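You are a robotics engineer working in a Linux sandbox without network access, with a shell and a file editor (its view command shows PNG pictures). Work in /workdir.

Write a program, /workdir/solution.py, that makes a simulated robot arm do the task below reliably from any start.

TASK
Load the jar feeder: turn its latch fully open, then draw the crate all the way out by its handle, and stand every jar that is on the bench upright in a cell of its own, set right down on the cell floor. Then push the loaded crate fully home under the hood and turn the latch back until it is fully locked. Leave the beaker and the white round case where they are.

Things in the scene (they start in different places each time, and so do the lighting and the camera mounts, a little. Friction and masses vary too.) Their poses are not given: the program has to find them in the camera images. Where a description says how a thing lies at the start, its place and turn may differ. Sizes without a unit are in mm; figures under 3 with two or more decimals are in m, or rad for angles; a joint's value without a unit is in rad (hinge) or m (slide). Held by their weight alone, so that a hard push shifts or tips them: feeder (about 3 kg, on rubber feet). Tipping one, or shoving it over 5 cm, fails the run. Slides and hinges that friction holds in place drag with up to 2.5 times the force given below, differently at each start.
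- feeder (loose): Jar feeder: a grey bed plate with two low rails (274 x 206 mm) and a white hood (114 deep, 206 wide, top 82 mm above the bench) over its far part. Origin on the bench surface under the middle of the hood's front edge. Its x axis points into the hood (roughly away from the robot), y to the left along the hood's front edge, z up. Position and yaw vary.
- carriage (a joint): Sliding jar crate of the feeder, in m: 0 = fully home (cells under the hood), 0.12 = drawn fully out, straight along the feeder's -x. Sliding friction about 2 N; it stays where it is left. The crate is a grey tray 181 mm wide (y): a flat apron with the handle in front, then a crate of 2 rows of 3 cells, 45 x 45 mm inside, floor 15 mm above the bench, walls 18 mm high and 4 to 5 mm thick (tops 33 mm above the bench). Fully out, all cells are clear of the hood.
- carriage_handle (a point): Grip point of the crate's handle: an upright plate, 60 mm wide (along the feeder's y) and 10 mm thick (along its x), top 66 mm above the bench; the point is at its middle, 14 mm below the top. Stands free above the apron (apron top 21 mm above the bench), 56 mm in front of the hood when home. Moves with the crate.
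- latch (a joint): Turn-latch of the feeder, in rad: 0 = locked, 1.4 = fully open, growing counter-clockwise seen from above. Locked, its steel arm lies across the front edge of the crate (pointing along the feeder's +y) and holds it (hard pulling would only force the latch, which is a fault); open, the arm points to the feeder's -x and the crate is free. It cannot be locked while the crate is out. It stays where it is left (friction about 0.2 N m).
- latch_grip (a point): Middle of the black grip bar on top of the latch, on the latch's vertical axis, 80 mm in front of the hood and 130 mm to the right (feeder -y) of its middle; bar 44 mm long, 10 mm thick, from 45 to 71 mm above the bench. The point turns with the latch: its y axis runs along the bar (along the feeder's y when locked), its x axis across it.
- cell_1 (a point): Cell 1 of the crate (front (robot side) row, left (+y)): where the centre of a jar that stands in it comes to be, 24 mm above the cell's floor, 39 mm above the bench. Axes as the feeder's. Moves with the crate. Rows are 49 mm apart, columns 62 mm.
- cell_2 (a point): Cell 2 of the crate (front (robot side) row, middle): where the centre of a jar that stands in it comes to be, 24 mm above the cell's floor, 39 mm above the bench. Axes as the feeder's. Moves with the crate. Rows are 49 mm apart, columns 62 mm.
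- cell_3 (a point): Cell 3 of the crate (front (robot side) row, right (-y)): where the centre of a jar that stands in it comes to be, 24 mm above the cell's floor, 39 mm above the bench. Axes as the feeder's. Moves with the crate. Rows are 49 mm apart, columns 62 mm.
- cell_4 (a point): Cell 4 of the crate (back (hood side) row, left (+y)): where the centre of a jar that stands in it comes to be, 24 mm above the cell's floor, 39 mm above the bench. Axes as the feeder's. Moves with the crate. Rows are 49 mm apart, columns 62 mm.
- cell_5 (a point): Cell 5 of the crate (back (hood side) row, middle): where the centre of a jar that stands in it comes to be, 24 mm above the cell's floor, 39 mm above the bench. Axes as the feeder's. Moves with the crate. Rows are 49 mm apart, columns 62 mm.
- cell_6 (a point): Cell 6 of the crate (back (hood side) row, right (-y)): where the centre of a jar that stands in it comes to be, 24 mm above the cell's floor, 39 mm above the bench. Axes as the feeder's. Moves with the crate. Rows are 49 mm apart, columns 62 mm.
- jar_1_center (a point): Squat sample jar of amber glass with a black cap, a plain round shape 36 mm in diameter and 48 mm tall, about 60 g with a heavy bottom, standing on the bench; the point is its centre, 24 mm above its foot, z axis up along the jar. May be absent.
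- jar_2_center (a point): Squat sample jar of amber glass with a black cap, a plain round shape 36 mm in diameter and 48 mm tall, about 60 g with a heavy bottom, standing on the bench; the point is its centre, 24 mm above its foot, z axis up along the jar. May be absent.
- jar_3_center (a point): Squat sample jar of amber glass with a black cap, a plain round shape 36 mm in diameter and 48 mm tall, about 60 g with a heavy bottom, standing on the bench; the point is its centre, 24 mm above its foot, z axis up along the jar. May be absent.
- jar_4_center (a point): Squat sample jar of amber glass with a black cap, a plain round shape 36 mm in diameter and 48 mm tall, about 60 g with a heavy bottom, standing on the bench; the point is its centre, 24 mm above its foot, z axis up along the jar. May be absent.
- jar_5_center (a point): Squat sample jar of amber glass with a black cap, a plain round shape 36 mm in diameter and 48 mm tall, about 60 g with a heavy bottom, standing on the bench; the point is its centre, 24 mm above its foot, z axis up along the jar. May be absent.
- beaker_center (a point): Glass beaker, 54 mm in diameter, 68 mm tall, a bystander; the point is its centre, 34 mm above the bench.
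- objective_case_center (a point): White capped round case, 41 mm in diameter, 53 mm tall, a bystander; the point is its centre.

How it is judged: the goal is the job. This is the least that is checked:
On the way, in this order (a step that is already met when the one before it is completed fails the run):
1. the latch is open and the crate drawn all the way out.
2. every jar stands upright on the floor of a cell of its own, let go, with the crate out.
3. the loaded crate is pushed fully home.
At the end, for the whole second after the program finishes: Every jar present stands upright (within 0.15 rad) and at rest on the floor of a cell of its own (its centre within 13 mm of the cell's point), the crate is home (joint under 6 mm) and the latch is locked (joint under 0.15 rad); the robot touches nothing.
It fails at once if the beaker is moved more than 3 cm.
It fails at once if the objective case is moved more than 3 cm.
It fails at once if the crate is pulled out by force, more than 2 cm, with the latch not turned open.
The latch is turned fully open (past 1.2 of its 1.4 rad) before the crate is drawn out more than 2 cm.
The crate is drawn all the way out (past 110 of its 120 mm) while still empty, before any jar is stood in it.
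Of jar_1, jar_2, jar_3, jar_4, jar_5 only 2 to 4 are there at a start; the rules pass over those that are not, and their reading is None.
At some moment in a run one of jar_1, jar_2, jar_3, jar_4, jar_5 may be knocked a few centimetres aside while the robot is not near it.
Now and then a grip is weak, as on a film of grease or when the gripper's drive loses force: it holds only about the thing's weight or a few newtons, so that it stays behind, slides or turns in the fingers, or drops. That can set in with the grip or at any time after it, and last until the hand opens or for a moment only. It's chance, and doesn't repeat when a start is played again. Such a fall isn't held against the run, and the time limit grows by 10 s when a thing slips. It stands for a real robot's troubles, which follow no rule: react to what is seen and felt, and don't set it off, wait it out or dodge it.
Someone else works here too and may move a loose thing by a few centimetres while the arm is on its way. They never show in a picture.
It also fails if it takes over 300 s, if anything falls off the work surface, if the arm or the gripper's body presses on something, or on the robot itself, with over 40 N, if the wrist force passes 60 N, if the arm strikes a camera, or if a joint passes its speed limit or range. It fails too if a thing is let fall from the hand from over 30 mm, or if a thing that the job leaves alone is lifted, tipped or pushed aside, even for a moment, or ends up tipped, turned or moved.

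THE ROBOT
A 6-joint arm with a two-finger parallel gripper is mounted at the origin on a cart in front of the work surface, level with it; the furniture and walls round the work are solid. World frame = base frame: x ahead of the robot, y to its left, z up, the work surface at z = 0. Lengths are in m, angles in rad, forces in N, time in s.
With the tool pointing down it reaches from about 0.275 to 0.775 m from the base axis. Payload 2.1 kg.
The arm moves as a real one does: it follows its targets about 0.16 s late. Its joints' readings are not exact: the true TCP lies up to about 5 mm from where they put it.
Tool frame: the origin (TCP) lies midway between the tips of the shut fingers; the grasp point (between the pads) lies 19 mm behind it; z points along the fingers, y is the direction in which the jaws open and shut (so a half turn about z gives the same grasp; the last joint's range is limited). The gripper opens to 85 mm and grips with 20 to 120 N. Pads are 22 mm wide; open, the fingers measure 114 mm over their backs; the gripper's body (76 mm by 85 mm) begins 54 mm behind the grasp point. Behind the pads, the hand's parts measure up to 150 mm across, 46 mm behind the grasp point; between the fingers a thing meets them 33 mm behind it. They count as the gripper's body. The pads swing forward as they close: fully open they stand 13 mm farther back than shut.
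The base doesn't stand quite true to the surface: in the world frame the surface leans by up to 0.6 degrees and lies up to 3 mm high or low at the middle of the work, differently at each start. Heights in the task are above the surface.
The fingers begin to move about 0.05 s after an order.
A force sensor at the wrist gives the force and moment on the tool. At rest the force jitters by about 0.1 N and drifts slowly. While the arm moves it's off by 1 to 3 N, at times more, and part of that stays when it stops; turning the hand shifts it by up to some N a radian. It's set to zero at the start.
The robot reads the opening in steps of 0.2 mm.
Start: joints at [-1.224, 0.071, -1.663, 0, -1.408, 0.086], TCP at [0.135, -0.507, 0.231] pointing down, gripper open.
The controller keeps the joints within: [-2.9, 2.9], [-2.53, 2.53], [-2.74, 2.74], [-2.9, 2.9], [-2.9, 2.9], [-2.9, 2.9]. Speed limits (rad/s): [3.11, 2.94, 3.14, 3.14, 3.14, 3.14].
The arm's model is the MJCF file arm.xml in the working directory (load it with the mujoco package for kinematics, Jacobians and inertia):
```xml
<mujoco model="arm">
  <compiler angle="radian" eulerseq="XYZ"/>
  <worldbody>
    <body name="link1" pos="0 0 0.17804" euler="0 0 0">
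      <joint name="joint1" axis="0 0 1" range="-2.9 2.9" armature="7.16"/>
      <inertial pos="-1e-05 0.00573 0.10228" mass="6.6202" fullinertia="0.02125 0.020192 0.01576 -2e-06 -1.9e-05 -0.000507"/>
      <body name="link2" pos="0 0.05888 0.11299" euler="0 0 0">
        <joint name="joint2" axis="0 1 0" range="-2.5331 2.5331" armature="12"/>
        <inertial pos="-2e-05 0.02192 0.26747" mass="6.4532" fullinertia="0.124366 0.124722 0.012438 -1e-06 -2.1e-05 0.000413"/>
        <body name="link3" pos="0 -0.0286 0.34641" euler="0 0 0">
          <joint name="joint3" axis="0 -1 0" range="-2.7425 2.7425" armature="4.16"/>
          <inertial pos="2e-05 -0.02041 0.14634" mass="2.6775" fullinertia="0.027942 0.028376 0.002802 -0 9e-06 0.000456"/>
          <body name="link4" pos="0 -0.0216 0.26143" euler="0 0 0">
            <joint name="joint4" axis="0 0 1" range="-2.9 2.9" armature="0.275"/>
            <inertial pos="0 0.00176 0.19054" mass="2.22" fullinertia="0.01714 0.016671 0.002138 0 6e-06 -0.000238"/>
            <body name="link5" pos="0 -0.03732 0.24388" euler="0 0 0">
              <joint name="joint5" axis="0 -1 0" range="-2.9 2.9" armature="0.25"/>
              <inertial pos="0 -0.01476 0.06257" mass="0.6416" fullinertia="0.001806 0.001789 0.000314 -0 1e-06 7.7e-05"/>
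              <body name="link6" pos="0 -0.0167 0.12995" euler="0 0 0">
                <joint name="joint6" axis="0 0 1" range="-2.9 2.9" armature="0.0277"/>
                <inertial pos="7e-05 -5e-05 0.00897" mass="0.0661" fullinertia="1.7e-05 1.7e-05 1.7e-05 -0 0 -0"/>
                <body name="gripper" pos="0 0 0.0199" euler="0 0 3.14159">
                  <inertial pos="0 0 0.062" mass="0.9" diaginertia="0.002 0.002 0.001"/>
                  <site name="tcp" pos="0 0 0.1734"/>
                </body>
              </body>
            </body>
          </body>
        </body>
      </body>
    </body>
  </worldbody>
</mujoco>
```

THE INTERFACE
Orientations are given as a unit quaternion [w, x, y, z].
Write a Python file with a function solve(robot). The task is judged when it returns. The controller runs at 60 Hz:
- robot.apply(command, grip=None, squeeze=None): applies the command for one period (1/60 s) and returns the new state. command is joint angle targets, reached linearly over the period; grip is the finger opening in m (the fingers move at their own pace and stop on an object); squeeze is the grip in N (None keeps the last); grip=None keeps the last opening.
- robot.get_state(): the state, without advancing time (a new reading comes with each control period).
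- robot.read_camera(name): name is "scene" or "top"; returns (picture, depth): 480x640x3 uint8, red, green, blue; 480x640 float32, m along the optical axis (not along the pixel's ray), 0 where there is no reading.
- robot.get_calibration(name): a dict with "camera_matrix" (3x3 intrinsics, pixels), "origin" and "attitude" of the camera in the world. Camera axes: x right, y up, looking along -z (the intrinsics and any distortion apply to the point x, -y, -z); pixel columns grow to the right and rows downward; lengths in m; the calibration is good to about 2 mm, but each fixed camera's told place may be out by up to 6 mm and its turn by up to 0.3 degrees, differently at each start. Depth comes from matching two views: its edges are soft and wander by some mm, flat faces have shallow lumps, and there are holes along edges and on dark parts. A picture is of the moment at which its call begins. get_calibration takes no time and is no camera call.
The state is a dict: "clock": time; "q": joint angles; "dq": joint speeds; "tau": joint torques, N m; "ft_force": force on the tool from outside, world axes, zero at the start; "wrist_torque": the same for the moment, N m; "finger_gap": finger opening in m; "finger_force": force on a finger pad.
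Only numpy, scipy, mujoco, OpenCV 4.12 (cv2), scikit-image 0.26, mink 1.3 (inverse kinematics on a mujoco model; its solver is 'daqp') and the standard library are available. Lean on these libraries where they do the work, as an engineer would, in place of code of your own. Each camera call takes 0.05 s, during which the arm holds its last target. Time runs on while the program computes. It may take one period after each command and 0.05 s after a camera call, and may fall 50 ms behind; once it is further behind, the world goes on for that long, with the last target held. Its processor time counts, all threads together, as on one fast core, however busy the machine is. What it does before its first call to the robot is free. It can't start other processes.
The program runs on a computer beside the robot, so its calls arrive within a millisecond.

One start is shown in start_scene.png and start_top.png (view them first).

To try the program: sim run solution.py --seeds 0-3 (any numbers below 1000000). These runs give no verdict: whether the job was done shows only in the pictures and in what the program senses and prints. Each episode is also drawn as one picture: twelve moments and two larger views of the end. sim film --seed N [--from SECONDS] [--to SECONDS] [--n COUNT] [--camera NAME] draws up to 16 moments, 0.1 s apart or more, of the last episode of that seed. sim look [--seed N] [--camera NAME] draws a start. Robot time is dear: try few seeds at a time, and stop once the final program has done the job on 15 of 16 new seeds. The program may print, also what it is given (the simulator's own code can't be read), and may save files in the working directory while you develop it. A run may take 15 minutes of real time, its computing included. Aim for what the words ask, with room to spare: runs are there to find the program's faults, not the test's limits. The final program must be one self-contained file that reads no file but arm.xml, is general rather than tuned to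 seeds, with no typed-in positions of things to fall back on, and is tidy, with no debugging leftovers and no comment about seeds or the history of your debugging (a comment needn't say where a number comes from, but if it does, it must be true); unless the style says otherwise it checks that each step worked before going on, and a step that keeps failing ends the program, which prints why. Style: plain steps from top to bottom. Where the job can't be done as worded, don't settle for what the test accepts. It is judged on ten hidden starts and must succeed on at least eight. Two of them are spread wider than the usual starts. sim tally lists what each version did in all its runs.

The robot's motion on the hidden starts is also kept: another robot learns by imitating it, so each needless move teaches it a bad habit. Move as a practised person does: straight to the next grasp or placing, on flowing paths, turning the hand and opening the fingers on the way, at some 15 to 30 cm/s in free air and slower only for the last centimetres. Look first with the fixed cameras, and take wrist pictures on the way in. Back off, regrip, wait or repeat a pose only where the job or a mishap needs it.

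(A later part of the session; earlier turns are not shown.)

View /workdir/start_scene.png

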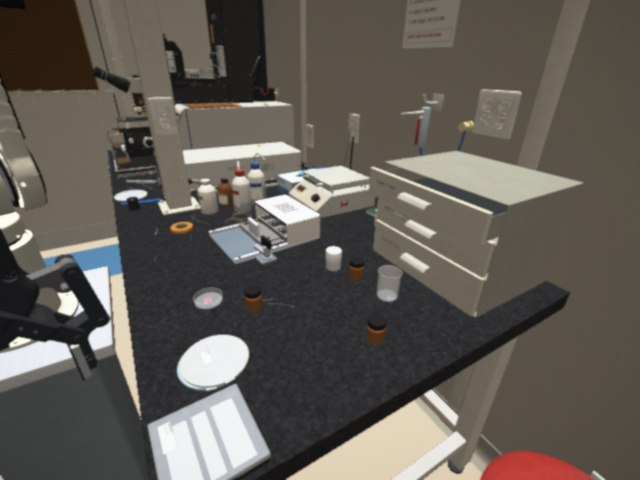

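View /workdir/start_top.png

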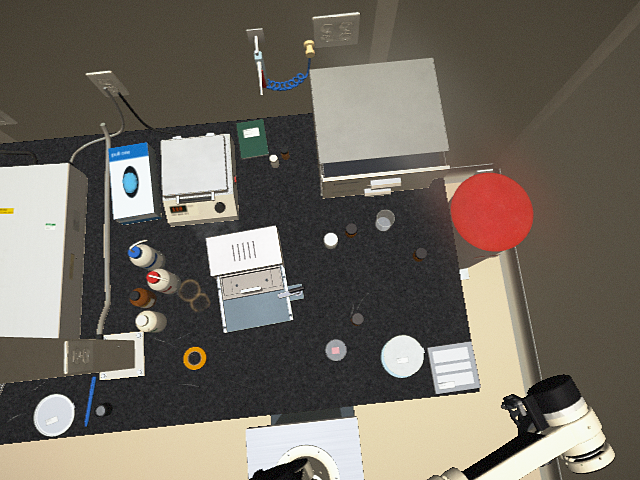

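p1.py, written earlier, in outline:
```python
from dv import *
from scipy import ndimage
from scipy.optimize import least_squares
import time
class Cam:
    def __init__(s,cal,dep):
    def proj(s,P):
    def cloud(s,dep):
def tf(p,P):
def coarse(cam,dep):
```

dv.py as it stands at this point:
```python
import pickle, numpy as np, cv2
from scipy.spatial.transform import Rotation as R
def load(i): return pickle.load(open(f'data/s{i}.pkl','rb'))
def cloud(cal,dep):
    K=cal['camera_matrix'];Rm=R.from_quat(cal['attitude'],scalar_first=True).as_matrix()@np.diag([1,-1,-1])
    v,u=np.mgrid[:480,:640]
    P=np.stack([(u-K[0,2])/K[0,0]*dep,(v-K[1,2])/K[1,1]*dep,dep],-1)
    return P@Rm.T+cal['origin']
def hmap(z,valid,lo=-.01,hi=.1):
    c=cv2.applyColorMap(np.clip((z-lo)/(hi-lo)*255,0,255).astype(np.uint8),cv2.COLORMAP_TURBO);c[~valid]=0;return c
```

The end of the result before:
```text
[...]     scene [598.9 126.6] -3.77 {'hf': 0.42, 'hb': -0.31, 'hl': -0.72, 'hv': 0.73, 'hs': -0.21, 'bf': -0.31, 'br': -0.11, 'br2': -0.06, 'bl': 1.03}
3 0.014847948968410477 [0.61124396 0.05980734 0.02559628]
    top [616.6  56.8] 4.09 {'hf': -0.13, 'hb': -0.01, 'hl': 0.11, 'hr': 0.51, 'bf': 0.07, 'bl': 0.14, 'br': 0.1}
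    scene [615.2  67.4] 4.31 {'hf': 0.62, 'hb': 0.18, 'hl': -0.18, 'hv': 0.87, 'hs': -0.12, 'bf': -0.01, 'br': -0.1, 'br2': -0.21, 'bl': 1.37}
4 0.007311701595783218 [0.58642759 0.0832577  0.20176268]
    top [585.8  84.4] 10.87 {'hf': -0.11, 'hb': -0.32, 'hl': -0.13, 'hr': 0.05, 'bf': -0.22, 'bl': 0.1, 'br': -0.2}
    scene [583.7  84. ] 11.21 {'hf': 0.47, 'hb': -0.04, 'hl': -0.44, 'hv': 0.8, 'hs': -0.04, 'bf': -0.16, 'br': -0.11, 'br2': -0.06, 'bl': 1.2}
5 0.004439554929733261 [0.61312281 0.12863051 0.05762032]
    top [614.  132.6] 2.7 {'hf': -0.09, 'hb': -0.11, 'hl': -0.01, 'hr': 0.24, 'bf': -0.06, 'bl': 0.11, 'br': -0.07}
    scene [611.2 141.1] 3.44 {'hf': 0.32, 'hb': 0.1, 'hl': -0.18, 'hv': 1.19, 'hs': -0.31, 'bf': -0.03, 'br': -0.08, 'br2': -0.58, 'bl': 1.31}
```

```bash
cd /workdir; cat > probe.py <<'E'
import sys; sys.path.insert(0,'/workdir')
import numpy as np, mujoco, mink, pickle
from scipy.spatial.transform import Rotation as R
from p1 import *
model=mujoco.MjModel.from_xml_path('arm.xml')
def down(yaw): return R.from_euler('z',yaw)*R.from_euler('x',np.pi)
def solve(robot):
    log=[];pics={}
    cfg=mink.Configuration(model);task=mink.FrameTask('tcp','site',1.,.3)
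    S=robot.get_state();cfg.update(S['q']);fk=mink.Configuration(model)
    def pose(q):
        fk.update(q);T=fk.get_transform_frame_to_world('tcp','site');M=T.rotation().as_matrix();return T.translation().copy(),np.arctan2(M[1,0],M[0,0])
    pos,yaw=pose(S['q']);print(pos,yaw);tag=''
    def step(p,y,g=None,sq=None):
        nonlocal S,pos,yaw
        pos,yaw=np.array(p),y
        task.set_target(mink.SE3.from_rotation_and_translation(mink.SO3.from_matrix(down(y).as_matrix()),pos))
        for _ in range(2): cfg.integrate_inplace(mink.solve_ik(cfg,[task],1.,'daqp',1e-8),1.)
        S=robot.apply(cfg.q.copy(),g,sq);a,b=pose(S['q']);log.append(dict(S,cmd=pos,cy=y,p=a,y=b,g=g,tag=tag,qc=cfg.q.copy()))
    def move(p,y,T,g=None):
        p0,y0=pos,yaw;n=int(T*60)
        for i in range(1,n+1):
            s=i/n;s=s*s*(3-2*s);step(p0+s*(p-p0),y0+s*(y-y0),g)
    def wait(T,g=None,sq=None):
        for i in range(int(T*60)): step(pos,yaw,g,sq)
    def snap(k): pics[k]={n:robot.read_camera(n) for n in ('top','scene')};pics[k]['S']=log[-1] if log else None
    snap('start');cal={n:robot.get_calibration(n) for n in ('top','scene')}
    C={n:Cam(cal[n],pics['start'][n][1]) for n in cal}
    e,p=coarse(C['top'],pics['start']['top'][1])
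    F=[fit(C[n],pics['start'][n][0].mean(2),p,E[n],list(E[n]))[0] for n in C];print(F);f=np.mean(F,0);f[2]=F[0][2]
    y0=f[2]+np.pi/2; y0=y0+np.pi*np.round((yaw-y0)/np.pi)
    def pinch():
        ax=down(yaw).apply([0,1,0]);f0=np.mean([l['ft_force'] for l in log[-5:]],0);g=S['finger_gap'];p0=pos
        while g>.006:
            g-=.03/60;step(pos,yaw,g,20);fo=(S['ft_force']-f0)@ax
            if abs(fo)>3: break
        off=np.sign(fo)*max(S['finger_gap']-.01,0)/2;print('contact',S['clock'],S['finger_gap'],fo,off)
        wait(.2,g);move(p0+ax*off,yaw,.3);wait(.2)
        while g>.0: g-=.03/60;step(pos,yaw,max(g,0),20)
        wait(.3,0,60);wait(.3);return f0
    tag='toLatch';move(tf(f,[-.08,-.13,.13]),y0,3,.044);snap('hover');move(tf(f,[-.08,-.13,.054]),y0,1);wait(.4)
    tag='pinch';f0=pinch();snap('latch');tag='turn'
    for i in range(1,121):
        s=i/120;s=s*s*(3-2*s);fo=S['ft_force']-f0;fo[2]=0;step(pos+np.clip(fo*.0006,-.01,.01)/60,y0+1.38*s)
    tag='turned';wait(.5);print('latch at',pos-tf(f,[-.08,-.13,.054]));f[:2]+=(pos-tf(f,[-.08,-.13,.054]))[:2];snap('turned');wait(.5,.036)
    tag='toH';move(pos+[0,0,.05],yaw,.6);move(tf(f,[-.056,0,.104]),y0,1.3);move(tf(f,[-.056,0,.044]),y0,.8);wait(.4)
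    tag='pinchH';f0=pinch();snap('handle');tag='pull';ex=np.array([np.cos(f[2]),np.sin(f[2]),0]);p0=pos
    move(p0-ex*.112,yaw,1.3)
    for i in range(70):
        step(pos-ex*.012/60,yaw)
        if (S['ft_force']-f0)@ex>12: break
    wait(.3);snap('out');tag='rel';wait(.5,.036);move(pos+[0,0,.07],yaw,.7);snap('lift');move(np.array([.42,-.33,.12]),y0,1.6);wait(.3);snap('away')
    pickle.dump(dict(log=log,pics=pics,cal=cal,f=f,F=F),open('data/probe_%d.pkl'%int(cal['top']['origin'][0]*1e7),'wb'))
E
sim run probe.py --seeds 0-1; ls data pics; python -c "import matplotlib"
```

```text
seed 0: ran (23.7 s, 0.08 s of it while the program computed)
  peaks (forces smoothed over 0.04 s; joint_speed as a share of its limit): {'wrist_N': 14.41, 'joint_speed': 0.58}
  printed:
    [ 0.13489295 -0.50736066  0.23125053] -1.310990618987598
    [array([0.53476693, 0.08160669, 0.08427756]), array([0.52965829, 0.08415618, 0.08778297])]
    contact 5.8 0.012308000000000001 -3.473747774055243 -0.0011540000000000005
    latch at [-1.20087958e-03 -1.20116640e-03 -6.93889390e-18]
    contact 14.65 0.010679000000000001 -3.229085334201378 -0.0003395000000000004
seed 1: ran (23.65 s, 0.08 s of it while the program computed)
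  peaks (forces smoothed over 0.04 s; joint_speed as a share of its limit): {'wrist_N': 14.16, 'joint_speed': 0.58}
  printed:
    [ 0.13482664 -0.50717994  0.23086492] -1.3110149379437592
    [array([0.55648518, 0.09417489, 0.14167805]), array([0.56221958, 0.09146076, 0.14860387])]
    contact 5.65 0.016652 -3.7749332477443898 -0.003326
    latch at [ 9.20522439e-05 -3.49483891e-03 -6.93889390e-18]
    contact 14.5 0.015204 -4.052229838650038 -0.002602
seed 0 drawn, picture: /workdir/pics/film_8_0.png
seed 1 drawn, picture: /workdir/pics/film_8_1.png
2 run
data:
probe_3714046.pkl
probe_3821219.pkl
s0.pkl
s1.pkl
s2.pkl
s3.pkl
s4.pkl
s5.pkl

pics:
all_scene.png
all_top.png
film_8_0.png
film_8_1.png
z.png
zoom.png
Traceback (most recent call last):
  File "<string>", line 1, in <module>
    import matplotlib
ModuleNotFoundError: No module named 'matplotlib'
```

View /workdir/pics/film_8_1.png

```bash
cd /workdir; cat > v3.py <<'E'
from dv import *
import sys
np.set_printoptions(suppress=True,precision=1,linewidth=200)
d=pickle.load(open('data/probe_3821219.pkl','rb'))
L=d['log']
for i,l in enumerate(L):
  k={'toLatch':20,'toH':20,'rel':10,'pinch':5}.get(l['tag'],8)
  if i%k==0: print(l['tag'],'%.2f'%l['clock'],l['cmd']*1e3,(l['p']-l['cmd'])*1e3,'yaw %.3f %.3f'%(l['cy'],l['y']),'g',l['g'] and round(l['g']*1e3,1),'%.1f %.1f'%(l['finger_gap']*1e3,l['finger_force']),l['ft_force'],'%.2f'%l['wrist_torque'][2])
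P=d['pics'];ks=['hover','latch','turned','handle','out','away']
rows=[]
for n,sl in (('top',np.s_[205:355,185:335]),('scene',np.s_[145:295,185:335])):
  r=[cv2.resize(P[k][n][0][sl][...,::-1],None,fx=3.3,fy=3.3,interpolation=cv2.INTER_CUBIC) for k in ks];rows+=[np.hstack(r[:3]),np.hstack(r[3:])]
cv2.imwrite('pics/zoom.png',np.vstack(rows))
E
python v3.py
```

View /workdir/pics/zoom.png

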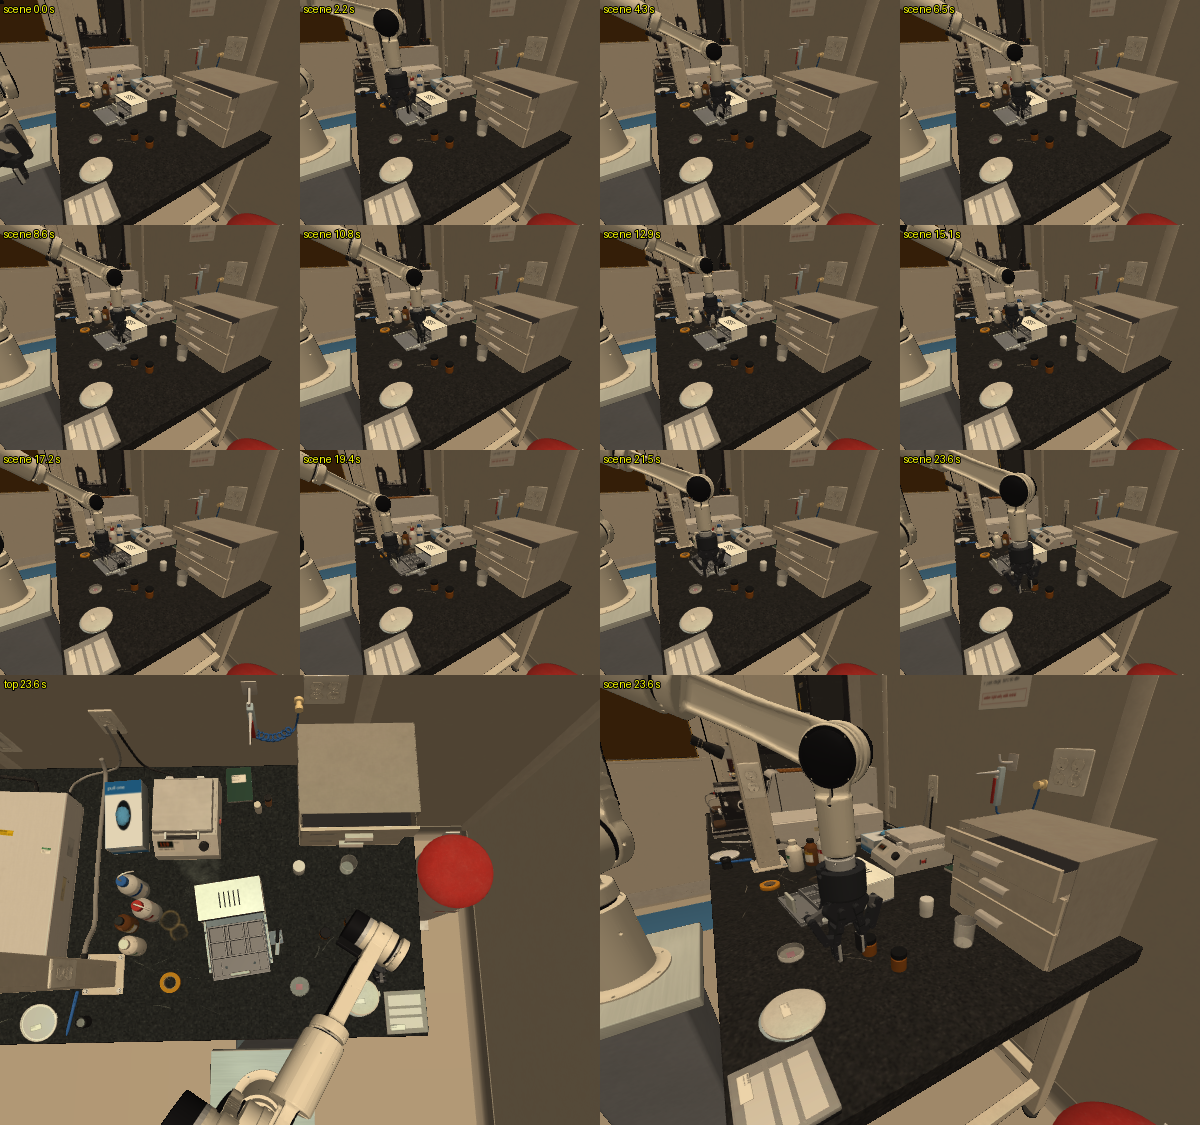

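```text
toLatch 0.20 [ 134.9 -507.1  230.9] [-0. -0.  0.] yaw -1.311 -1.311 g 44.0 85.4 0.0 [-0.  -0.  -0.1] -0.01
toLatch 0.53 [ 148.5 -489.9  227.1] [ -8.6 -10.4   1.7] yaw -1.315 -1.314 g 44.0 44.7 0.0 [-0.8  0.2  0.2] -0.00
toLatch 0.87 [ 182.8 -446.5  217.5] [-16.3 -20.9   4.7] yaw -1.327 -1.321 g 44.0 44.0 0.0 [-0.3 -0.1 -0.3] 0.00
toLatch 1.20 [ 231.8 -384.5  204. ] [-22.  -28.3   6.6] yaw -1.343 -1.335 g 44.0 44.0 0.0 [-0.2 -0.1 -0.3] 0.01
toLatch 1.53 [ 289.5 -311.6  188. ] [-25.2 -32.5   7.7] yaw -1.361 -1.353 g 44.0 44.0 0.0 [-0.4  0.3  0.2] 0.00
toLatch 1.87 [ 349.8 -235.2  171.2] [-25.7 -33.3   8. ] yaw -1.381 -1.371 g 44.0 44.0 0.0 [-0.3  0.2  1.7] -0.00
toLatch 2.20 [ 406.9 -163.   155.4] [-24.5 -30.4   7.2] yaw -1.399 -1.390 g 44.0 44.0 0.0 [ 0.6  0.6 -0.8] 0.00
toLatch 2.53 [ 454.7 -102.6  142.2] [-20.2 -24.3   5.9] yaw -1.415 -1.406 g 44.0 44.0 0.0 [-0.2  0.7  0.2] 0.01
toLatch 2.87 [487.2 -61.5 133.1] [-13.2 -14.9   3.6] yaw -1.425 -1.419 g 44.0 44.0 0.0 [ 0.2  0.6 -0.1] -0.00
toLatch 3.30 [498.5 -47.2 129.9] [-1.  -0.9  0.2] yaw -1.429 -1.429 g None 44.0 0.0 [-0.   0.1 -0.1] -0.00
toLatch 3.63 [498.5 -47.2 108.6] [ 0.8 -0.3 13.3] yaw -1.429 -1.430 g None 44.0 0.0 [ 0.2  0.  -0.1] 0.00
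toLatch 3.97 [498.5 -47.2  72. ] [-0.  -0.  15.3] yaw -1.429 -1.429 g None 44.0 0.0 [-0.2  0.2 -0.8] 0.01
toLatch 4.30 [498.5 -47.2  54. ] [-0.3 -0.   3.9] yaw -1.429 -1.429 g None 44.0 0.0 [ 0.2  0.2 -0.2] 0.00
toLatch 4.63 [498.5 -47.2  54. ] [0.2 0.  0.4] yaw -1.429 -1.429 g None 44.0 0.0 [ 0.1  0.1 -0. ] -0.01
pinch 4.72 [498.5 -47.2  54. ] [0.2 0.  0.3] yaw -1.429 -1.429 g 43.0 44.0 0.0 [-0.1  0.  -0. ] -0.00
pinch 4.80 [498.5 -47.2  54. ] [0.2 0.  0.3] yaw -1.429 -1.429 g 40.5 42.2 0.0 [0.  0.1 0.1] -0.00
pinch 4.88 [498.5 -47.2  54. ] [0.1 0.  0.2] yaw -1.429 -1.429 g 38.0 39.6 0.0 [-0.1 -0.  -0. ] -0.00
pinch 4.97 [498.5 -47.2  54. ] [0.1 0.  0.1] yaw -1.429 -1.429 g 35.5 37.3 0.0 [-0.1 -0.1 -0. ] -0.00
pinch 5.05 [498.5 -47.2  54. ] [0.  0.  0.1] yaw -1.429 -1.429 g 33.0 34.8 0.0 [-0.1 -0.   0.1] -0.00
pinch 5.13 [498.5 -47.2  54. ] [0. 0. 0.] yaw -1.429 -1.429 g 30.5 32.2 0.0 [0.1 0.1 0.1] 0.00
pinch 5.22 [498.5 -47.2  54. ] [0. 0. 0.] yaw -1.429 -1.429 g 28.0 29.7 0.0 [-0.1  0.   0.1] 0.00
pinch 5.30 [498.5 -47.2  54. ] [0. 0. 0.] yaw -1.429 -1.429 g 25.5 27.2 0.0 [-0.  -0.   0.1] 0.01
pinch 5.38 [498.5 -47.2  54. ] [0. 0. 0.] yaw -1.429 -1.429 g 23.0 24.8 0.0 [-0.1  0.   0.2] 0.00
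pinch 5.47 [498.5 -47.2  54. ] [0. 0. 0.] yaw -1.429 -1.429 g 20.5 22.3 0.0 [-0.1  0.1  0.1] 0.01
pinch 5.55 [498.5 -47.2  54. ] [0. 0. 0.] yaw -1.429 -1.429 g 18.0 19.7 0.0 [-0.1 -0.   0.1] -0.00
pinch 5.63 [498.5 -47.2  54. ] [0.1 0.  0. ] yaw -1.429 -1.429 g 15.5 17.2 1.2 [2.6 0.6 0.4] 0.02
pinch 5.72 [498.5 -47.2  54. ] [0.9 0.1 0.1] yaw -1.429 -1.429 g 15.0 15.2 3.5 [6.8 1.7 0.4] 0.07
pinch 5.80 [498.5 -47.2  54. ] [1.  0.1 0.1] yaw -1.429 -1.429 g 15.0 15.0 3.5 [6.9 0.9 0.6] 0.06
pinch 5.88 [498.6 -47.2  54. ] [0.9 0.1 0.1] yaw -1.429 -1.429 g None 15.0 3.5 [6.8 0.9 0.5] 0.06
pinch 5.97 [499.6 -47.   54. ] [-0.1 -0.   0.1] yaw -1.429 -1.429 g None 15.0 3.5 [6.6 1.  0.5] 0.07
pinch 6.05 [500.9 -46.8  54. ] [-1.2 -0.2  0. ] yaw -1.429 -1.429 g None 15.0 1.6 [3.2 0.4 1.4] 0.03
pinch 6.13 [501.8 -46.7  54. ] [-1.9 -0.3 -0.1] yaw -1.429 -1.429 g None 15.0 0.1 [0.3 0.1 0.4] -0.00
pinch 6.22 [501.8 -46.7  54. ] [-1.3 -0.2 -0.5] yaw -1.429 -1.429 g None 15.0 0.0 [-0.2  0.2  0.2] 0.00
pinch 6.30 [501.8 -46.7  54. ] [-0.8 -0.1 -0.6] yaw -1.429 -1.429 g None 15.0 0.0 [-0.1  0.  -0.1] 0.00
pinch 6.38 [501.8 -46.7  54. ] [-0.4 -0.1 -0.5] yaw -1.429 -1.429 g 14.0 15.0 0.0 [-0.3  0.1 -0. ] -0.00
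pinch 6.47 [501.8 -46.7  54. ] [-0.3 -0.  -0.3] yaw -1.429 -1.429 g 11.5 13.2 0.0 [-0.2  0.1 -0. ] -0.01
pinch 6.55 [501.8 -46.7  54. ] [-0.2 -0.  -0.2] yaw -1.429 -1.429 g 9.0 10.9 8.7 [ 1.1  0.3 -0.7] 0.16
pinch 6.63 [501.8 -46.7  54. ] [-0.1 -0.  -0.2] yaw -1.429 -1.429 g 6.5 10.3 19.7 [ 0.2 -0.3 -0.8] 0.34
pinch 6.72 [501.8 -46.7  54. ] [-0.1 -0.  -0.2] yaw -1.429 -1.429 g 4.0 10.3 19.7 [ 0.2 -0.4 -0.8] 0.34
pinch 6.80 [501.8 -46.7  54. ] [-0.1 -0.  -0.2] yaw -1.429 -1.429 g 1.5 10.3 19.6 [ 0.2 -0.3 -0.9] 0.33
pinch 6.88 [501.8 -46.7  54. ] [ 0.   0.  -0.1] yaw -1.429 -1.429 g 0 8.5 62.8 [0.6 0.4 1.6] 0.33
pinch 6.97 [501.8 -46.7  54. ] [ 0.   0.  -0.1] yaw -1.429 -1.429 g 0 8.5 62.4 [ 0.5 -0.1 -1.1] 0.34
pinch 7.05 [501.8 -46.7  54. ] [ 0.   0.  -0.1] yaw -1.429 -1.429 g 0 8.5 62.4 [ 0.5 -0.2 -1.3] 0.34
pinch 7.13 [501.8 -46.7  54. ] [-0.   0.  -0.1] yaw -1.429 -1.429 g 0 8.5 62.4 [ 0.5 -0.1 -1.1] 0.34
pinch 7.22 [501.8 -46.7  54. ] [ 0.   0.  -0.1] yaw -1.429 -1.429 g None 8.5 62.4 [ 0.5  0.  -1.1] 0.34
pinch 7.30 [501.8 -46.7  54. ] [ 0.   0.  -0.1] yaw -1.429 -1.429 g None 8.5 62.4 [ 0.5 -0.1 -1.3] 0.34
pinch 7.38 [501.8 -46.7  54. ] [ 0.   0.  -0.1] yaw -1.429 -1.429 g None 8.5 62.4 [ 0.5 -0.1 -1.2] 0.34
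turn 7.60 [501.8 -46.7  54. ] [-0.   0.  -0.1] yaw -1.427 -1.429 g None 8.5 62.4 [ 0.5 -0.1 -1.2] 0.34
turn 7.73 [501.9 -46.7  54. ] [-0.   0.  -0.1] yaw -1.396 -1.424 g None 8.5 61.6 [ 0.5 -0.1 -1.2] 0.16
turn 7.87 [501.9 -46.7  54. ] [-0.1  0.  -0.1] yaw -1.336 -1.395 g None 8.5 61.2 [-0.4 -0.1 -1.3] -0.35
turn 8.00 [501.8 -46.8  54. ] [-0.3  0.1 -0.1] yaw -1.251 -1.339 g None 8.5 61.3 [-1.8 -1.1 -0.4] -0.36
turn 8.13 [501.6 -46.9  54. ] [-0.3  0.2 -0.1] yaw -1.145 -1.257 g None 8.5 61.4 [-3.4 -3.4 -0.5] -0.36
turn 8.27 [501.2 -47.2  54. ] [-0.3  0.3 -0.1] yaw -1.025 -1.154 g None 8.5 61.3 [-5.6 -3.9 -0.8] -0.38
turn 8.40 [500.8 -47.5  54. ] [-0.3  0.4 -0.1] yaw -0.893 -1.035 g None 8.5 61.3 [-5.3 -3.4 -0.3] -0.38
turn 8.53 [500.4 -47.8  54. ] [-0.3  0.4 -0. ] yaw -0.756 -0.906 g None 8.5 61.1 [-5.2 -3.9 -1.4] -0.38
turn 8.67 [500.  -48.1  54. ] [-0.4  0.3 -0. ] yaw -0.619 -0.771 g None 8.5 61.1 [-4.4 -4.2 -2.2] -0.37
turn 8.80 [499.7 -48.5  54. ] [-0.5  0.3 -0. ] yaw -0.486 -0.634 g None 8.5 61.0 [-3.2 -5.3 -2.7] -0.38
turn 8.93 [499.4 -48.9  54. ] [-0.5  0.3 -0. ] yaw -0.362 -0.501 g None 8.5 61.0 [-3.8 -5.3 -3.1] -0.37
turn 9.07 [499.2 -49.4  54. ] [-0.5  0.2 -0. ] yaw -0.252 -0.378 g None 8.5 60.9 [-3.  -5.5 -2.9] -0.37
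turn 9.20 [498.9 -49.8  54. ] [-0.5  0.2 -0. ] yaw -0.161 -0.267 g None 8.5 60.8 [-2.1 -5.1 -3. ] -0.36
turn 9.33 [498.8 -50.2  54. ] [-0.4  0.2 -0. ] yaw -0.094 -0.175 g None 8.5 60.8 [-1.8 -4.7 -3.8] -0.35
turn 9.47 [498.7 -50.5  54. ] [-0.3  0.2 -0. ] yaw -0.056 -0.107 g None 8.5 60.8 [-1.2 -3.3 -4.5] -0.35
turned 9.60 [498.6 -50.7  54. ] [-0.3  0.2 -0. ] yaw -0.049 -0.066 g None 8.5 60.8 [-1.2 -1.6 -3.9] -0.33
turned 9.73 [498.6 -50.7  54. ] [-0.3  0.1 -0. ] yaw -0.049 -0.052 g None 8.5 60.8 [-1.6 -1.4 -3.6] -0.33
turned 9.87 [498.6 -50.7  54. ] [-0.3  0.1 -0. ] yaw -0.049 -0.050 g None 8.5 60.9 [-2.3 -1.2 -3.3] -0.33
turned 10.00 [498.6 -50.7  54. ] [-0.2  0.1 -0. ] yaw -0.049 -0.049 g None 8.5 61.0 [-2.9 -0.9 -2.9] -0.33
turned 10.23 [498.6 -50.7  54. ] [0.4 0.1 0. ] yaw -0.049 -0.048 g 36.0 12.1 0.0 [1.3 0.7 1.1] 0.01
turned 10.37 [498.6 -50.7  54. ] [0.7 0.1 0.3] yaw -0.049 -0.048 g 36.0 31.9 0.0 [0.1 0.6 0.1] 0.02
turned 10.50 [498.6 -50.7  54. ] [0.7 0.1 0.3] yaw -0.049 -0.048 g 36.0 36.0 0.0 [0.1 0.6 0.1] 0.02
turned 10.63 [498.6 -50.7  54. ] [0.7 0.1 0.3] yaw -0.049 -0.048 g 36.0 36.0 0.0 [0.2 0.7 0. ] 0.02
toH 10.83 [498.6 -50.7  65.2] [ 0.1  0.1 -9.7] yaw -0.049 -0.048 g None 36.0 0.0 [-0.1  1.  -0.5] 0.01
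toH 11.17 [498.6 -50.7 101.4] [  0.6   0.1 -13.1] yaw -0.049 -0.049 g None 36.0 0.0 [0.2 0.5 0.1] 0.01
toH 11.50 [499.1 -37.9 104. ] [ -0.4 -10.1  -0.4] yaw -0.183 -0.090 g None 36.0 0.0 [ 0.1  0.  -0.2] 0.02
toH 11.83 [500.9   5.2 104. ] [ -0.2 -21.4   0.3] yaw -0.633 -0.422 g None 36.0 0.0 [0.3 0.1 0.9] 0.00
toH 12.17 [502.9  53.7 104. ] [ -0.6 -20.9   0.4] yaw -1.140 -0.927 g None 36.0 0.0 [ 0.1  0.8 -0.4] 0.00
toH 12.50 [504.   80.8 104. ] [-0.2 -8.6  0.3] yaw -1.423 -1.331 g None 36.0 0.0 [-0.4  0.3  0.8] 0.01
toH 12.83 [504.   81.4  86.8] [ 1.  -0.2 12.7] yaw -1.429 -1.428 g None 36.0 0.0 [0.3 0.  0.7] -0.00
toH 13.17 [504.   81.4  52. ] [-0.1 -0.2 13.8] yaw -1.429 -1.429 g None 36.0 0.0 [-0.   0.5  0.6] -0.00
toH 13.50 [504.   81.4  44. ] [-0.3 -0.1  0.5] yaw -1.429 -1.429 g None 36.0 0.0 [-0.1  0.1  0.1] 0.01
pinchH 13.83 [504.   81.4  44. ] [0.1 0.1 0.3] yaw -1.429 -1.429 g 33.5 35.3 0.0 [0.1 0.  0.1] 0.00
pinchH 13.97 [504.   81.4  44. ] [0.1 0.1 0.3] yaw -1.429 -1.429 g 29.5 31.3 0.0 [-0.   0.1 -0. ] -0.00
pinchH 14.10 [504.   81.4  44. ] [0.1 0.1 0.2] yaw -1.429 -1.429 g 25.5 27.3 0.0 [-0.1  0.2  0.1] 0.00
pinchH 14.23 [504.   81.4  44. ] [0.  0.  0.1] yaw -1.429 -1.429 g 21.5 23.2 0.0 [0.1 0.1 0.1] 0.00
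pinchH 14.37 [504.   81.4  44. ] [-0.  0.  0.] yaw -1.429 -1.429 g 17.5 19.2 0.0 [0.  0.1 0.1] 0.00
pinchH 14.50 [504.   81.4  44. ] [0.3 0.1 0. ] yaw -1.429 -1.429 g 13.5 15.2 1.8 [ 4.1  0.4 -0.9] 0.03
pinchH 14.63 [504.   81.4  44. ] [0.7 0.1 0.1] yaw -1.429 -1.429 g 13.5 13.6 2.3 [ 4.8  0.  -0.4] 0.04
pinchH 14.77 [504.3  81.5  44. ] [0.2 0.1 0.1] yaw -1.429 -1.429 g None 13.6 2.3 [ 4.7  0.7 -0.2] 0.03
pinchH 14.90 [505.9  81.7  44. ] [-1.5 -0.2  0. ] yaw -1.429 -1.429 g None 13.6 1.5 [3.  0.8 2. ] 0.04
pinchH 15.03 [506.6  81.8  44. ] [-1.8 -0.2 -0.5] yaw -1.429 -1.429 g None 13.6 0.0 [ 0.1 -0.2  0.1] -0.00
pinchH 15.17 [506.6  81.8  44. ] [-0.9  0.  -0.6] yaw -1.429 -1.429 g None 13.6 0.0 [-0.1 -0.1  0.1] -0.00
pinchH 15.30 [506.6  81.8  44. ] [-0.6  0.1 -0.3] yaw -1.429 -1.429 g 10.5 12.3 0.0 [-0.1  0.  -0.1] 0.00
pinchH 15.43 [506.6  81.8  44. ] [-0.5  0.1 -0.3] yaw -1.429 -1.428 g 6.5 9.6 20.1 [-2.9  0.5  2.9] 0.25
pinchH 15.57 [506.6  81.8  44. ] [-0.5  0.1 -0.2] yaw -1.429 -1.428 g 2.5 9.6 20.1 [-3.2  1.7  2.7] 0.26
pinchH 15.70 [506.6  81.8  44. ] [-0.4  0.1 -0.2] yaw -1.429 -1.428 g 0 8.9 64.0 [-5.6  2.2  5.9] 0.36
pinchH 15.83 [506.6  81.8  44. ] [-0.4  0.1 -0.1] yaw -1.429 -1.428 g 0 8.9 63.4 [-4.8  2.5  3.5] 0.36
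pinchH 15.97 [506.6  81.8  44. ] [-0.4  0.1 -0.1] yaw -1.429 -1.428 g 0 8.9 63.4 [-4.8  2.5  3.4] 0.38
pinchH 16.10 [506.6  81.8  44. ] [-0.4  0.1 -0.1] yaw -1.429 -1.428 g None 8.9 63.4 [-4.7  2.5  3.5] 0.36
pinchH 16.23 [506.6  81.8  44. ] [-0.4  0.1 -0.1] yaw -1.429 -1.428 g None 8.9 63.4 [-4.8  2.4  3.4] 0.37
pull 16.47 [504.7  81.5  44. ] [ 1.5  0.4 -0.1] yaw -1.429 -1.428 g None 8.9 63.4 [-4.8  2.5  3.3] 0.36
pull 16.60 [497.1  80.4  44. ] [ 8.5  1.3 -0.1] yaw -1.429 -1.428 g None 8.9 62.5 [ 5.1  5.7 -3. ] 0.38
pull 16.73 [485.1  78.7  44. ] [13.5  2.  -0. ] yaw -1.429 -1.429 g None 8.9 62.7 [ 4.9  7.  -2.6] 0.43
pull 16.87 [470.   76.6  44. ] [17.2  2.5  0.1] yaw -1.429 -1.429 g None 8.9 62.6 [ 5.3  5.5 -3.7] 0.44
pull 17.00 [453.3  74.2  44. ] [19.2  2.7  0.2] yaw -1.429 -1.429 g None 8.9 62.5 [ 5.4  4.1 -3.5] 0.44
pull 17.13 [436.4  71.8  44. ] [19.7  2.7  0.3] yaw -1.429 -1.429 g None 8.9 62.4 [ 5.3  2.9 -4.2] 0.44
pull 17.27 [420.7  69.5  44. ] [18.7  2.4  0.4] yaw -1.429 -1.429 g None 8.9 62.4 [ 5.5  0.8 -4.8] 0.44
pull 17.40 [407.8  67.7  44. ] [16.   1.9  0.6] yaw -1.429 -1.429 g None 8.9 62.4 [ 5.4  0.  -4.7] 0.43
pull 17.53 [399.   66.4  44. ] [12.1  1.3  0.7] yaw -1.429 -1.429 g None 8.9 62.4 [ 5.5 -0.3 -4.4] 0.42
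pull 17.67 [395.7  66.   44. ] [6.4 0.4 0.7] yaw -1.429 -1.429 g None 8.9 62.4 [ 4.8 -1.4 -4.5] 0.42
pull 17.80 [394.1  65.7  44. ] [3.8 0.  0.7] yaw -1.429 -1.429 g None 8.9 62.8 [ 4.9 -1.5 -2. ] 0.42
pull 17.93 [392.5  65.5  44. ] [3.6 0.  0.7] yaw -1.429 -1.429 g None 8.9 63.2 [ 5.2 -1.2  0.7] 0.42
pull 18.07 [391.   65.3  44. ] [ 3.6 -0.   0.7] yaw -1.429 -1.429 g None 8.9 63.2 [ 5.3 -1.3  1.3] 0.43
pull 18.20 [389.4  65.1  44. ] [ 3.6 -0.   0.8] yaw -1.429 -1.429 g None 8.9 63.3 [ 5.4 -1.7  1.5] 0.43
pull 18.33 [387.8  64.8  44. ] [ 3.6 -0.   0.8] yaw -1.429 -1.429 g None 8.9 63.3 [ 5.4 -1.8  1.5] 0.42
pull 18.47 [386.2  64.6  44. ] [ 3.6 -0.   0.8] yaw -1.429 -1.429 g None 8.9 63.3 [ 5.2 -1.9  1.8] 0.42
pull 18.60 [384.6  64.4  44. ] [ 3.6 -0.1  0.8] yaw -1.429 -1.429 g None 8.9 63.3 [ 5.1 -1.8  1.7] 0.42
pull 18.73 [384.   64.3  44. ] [3.4 0.  0.9] yaw -1.429 -1.429 g None 8.9 62.2 [12.1  0.9 -5.8] 0.38
pull 18.87 [384.   64.3  44. ] [ 2.8 -0.   0.9] yaw -1.429 -1.429 g None 8.9 62.1 [12.1  1.2 -6. ] 0.37
rel 19.20 [384.   64.3  44. ] [ 0.7 -0.5  0.3] yaw -1.429 -1.430 g 36.0 22.1 0.0 [ 0.1 -0.   0.1] 0.00
rel 19.37 [384.   64.3  44. ] [ 0.3 -0.3  0.1] yaw -1.429 -1.430 g 36.0 36.0 0.0 [ 0.3 -0.1  0. ] 0.01
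rel 19.53 [384.   64.3  44. ] [ 0.2 -0.1  0.1] yaw -1.429 -1.430 g 36.0 36.0 0.0 [ 0.3 -0.1  0.1] -0.00
rel 19.70 [384.   64.3  52.3] [-0.4 -0.2 -7.8] yaw -1.429 -1.429 g None 36.0 0.0 [ 0.  -0.3 -0.2] -0.00
rel 19.87 [384.   64.3  74. ] [ -1.2  -0.4 -19. ] yaw -1.429 -1.429 g None 36.0 0.0 [ 0.1 -0.1 -0.7] -0.00
rel 20.03 [384.   64.3  98. ] [  0.1   0.  -20.2] yaw -1.429 -1.429 g None 36.0 0.0 [-0.4  0.  -0.2] 0.00
rel 20.20 [384.   64.3 113. ] [  0.6   0.2 -12.3] yaw -1.429 -1.429 g None 36.0 0.0 [-0.1  0.7  0.7] -0.00
rel 20.47 [384.6  58.3 114.1] [-0.5  5.9 -0.7] yaw -1.429 -1.428 g None 36.0 0.0 [ 0.2  0.3 -0.2] -0.00
rel 20.63 [387.   31.6 114.5] [-2.  23.2 -0.6] yaw -1.429 -1.425 g None 36.0 0.0 [-0.3  0.5 -0. ] -0.00
rel 20.80 [391.  -11.7 115.2] [-3.  37.5 -0.4] yaw -1.429 -1.426 g None 36.0 0.0 [-0.1  0.2 -0.1] -0.00
rel 20.97 [395.9 -66.3 116. ] [-3.9 47.6 -0.2] yaw -1.429 -1.427 g None 36.0 0.0 [-0.2  0.2 -0.2] 0.00
rel 21.13 [ 401.4 -126.7  116.9] [-4.3 53.  -0. ] yaw -1.429 -1.428 g None 36.0 0.0 [-0.3  1.  -0.4] 0.00
rel 21.30 [ 407.  -187.6  117.8] [-4.4 53.6  0. ] yaw -1.429 -1.430 g None 36.0 0.0 [0.5 0.1 0.1] 0.00
rel 21.47 [ 412.1 -243.8  118.7] [-4.4 49.6 -0.1] yaw -1.429 -1.431 g None 36.0 0.0 [ 0.2 -0.5  0.1] -0.00
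rel 21.63 [ 416.3 -289.8  119.4] [-3.7 40.5 -0.3] yaw -1.429 -1.432 g None 36.0 0.0 [ 0.6 -0.5 -0.1] 0.00
rel 21.80 [ 419.1 -320.3  119.9] [-3.  27.  -0.6] yaw -1.429 -1.432 g None 36.0 0.0 [ 0.3 -0.1  0.6] -0.00
rel 21.97 [ 420. -330.  120.] [-1.8  8.9 -0.8] yaw -1.429 -1.433 g None 36.0 0.0 [-0.2 -0.8 -0.1] -0.00
rel 22.13 [ 420. -330.  120.] [-0.6  1.2 -0.4] yaw -1.429 -1.430 g None 36.0 0.0 [ 0.1  0.1 -0.1] -0.00
```

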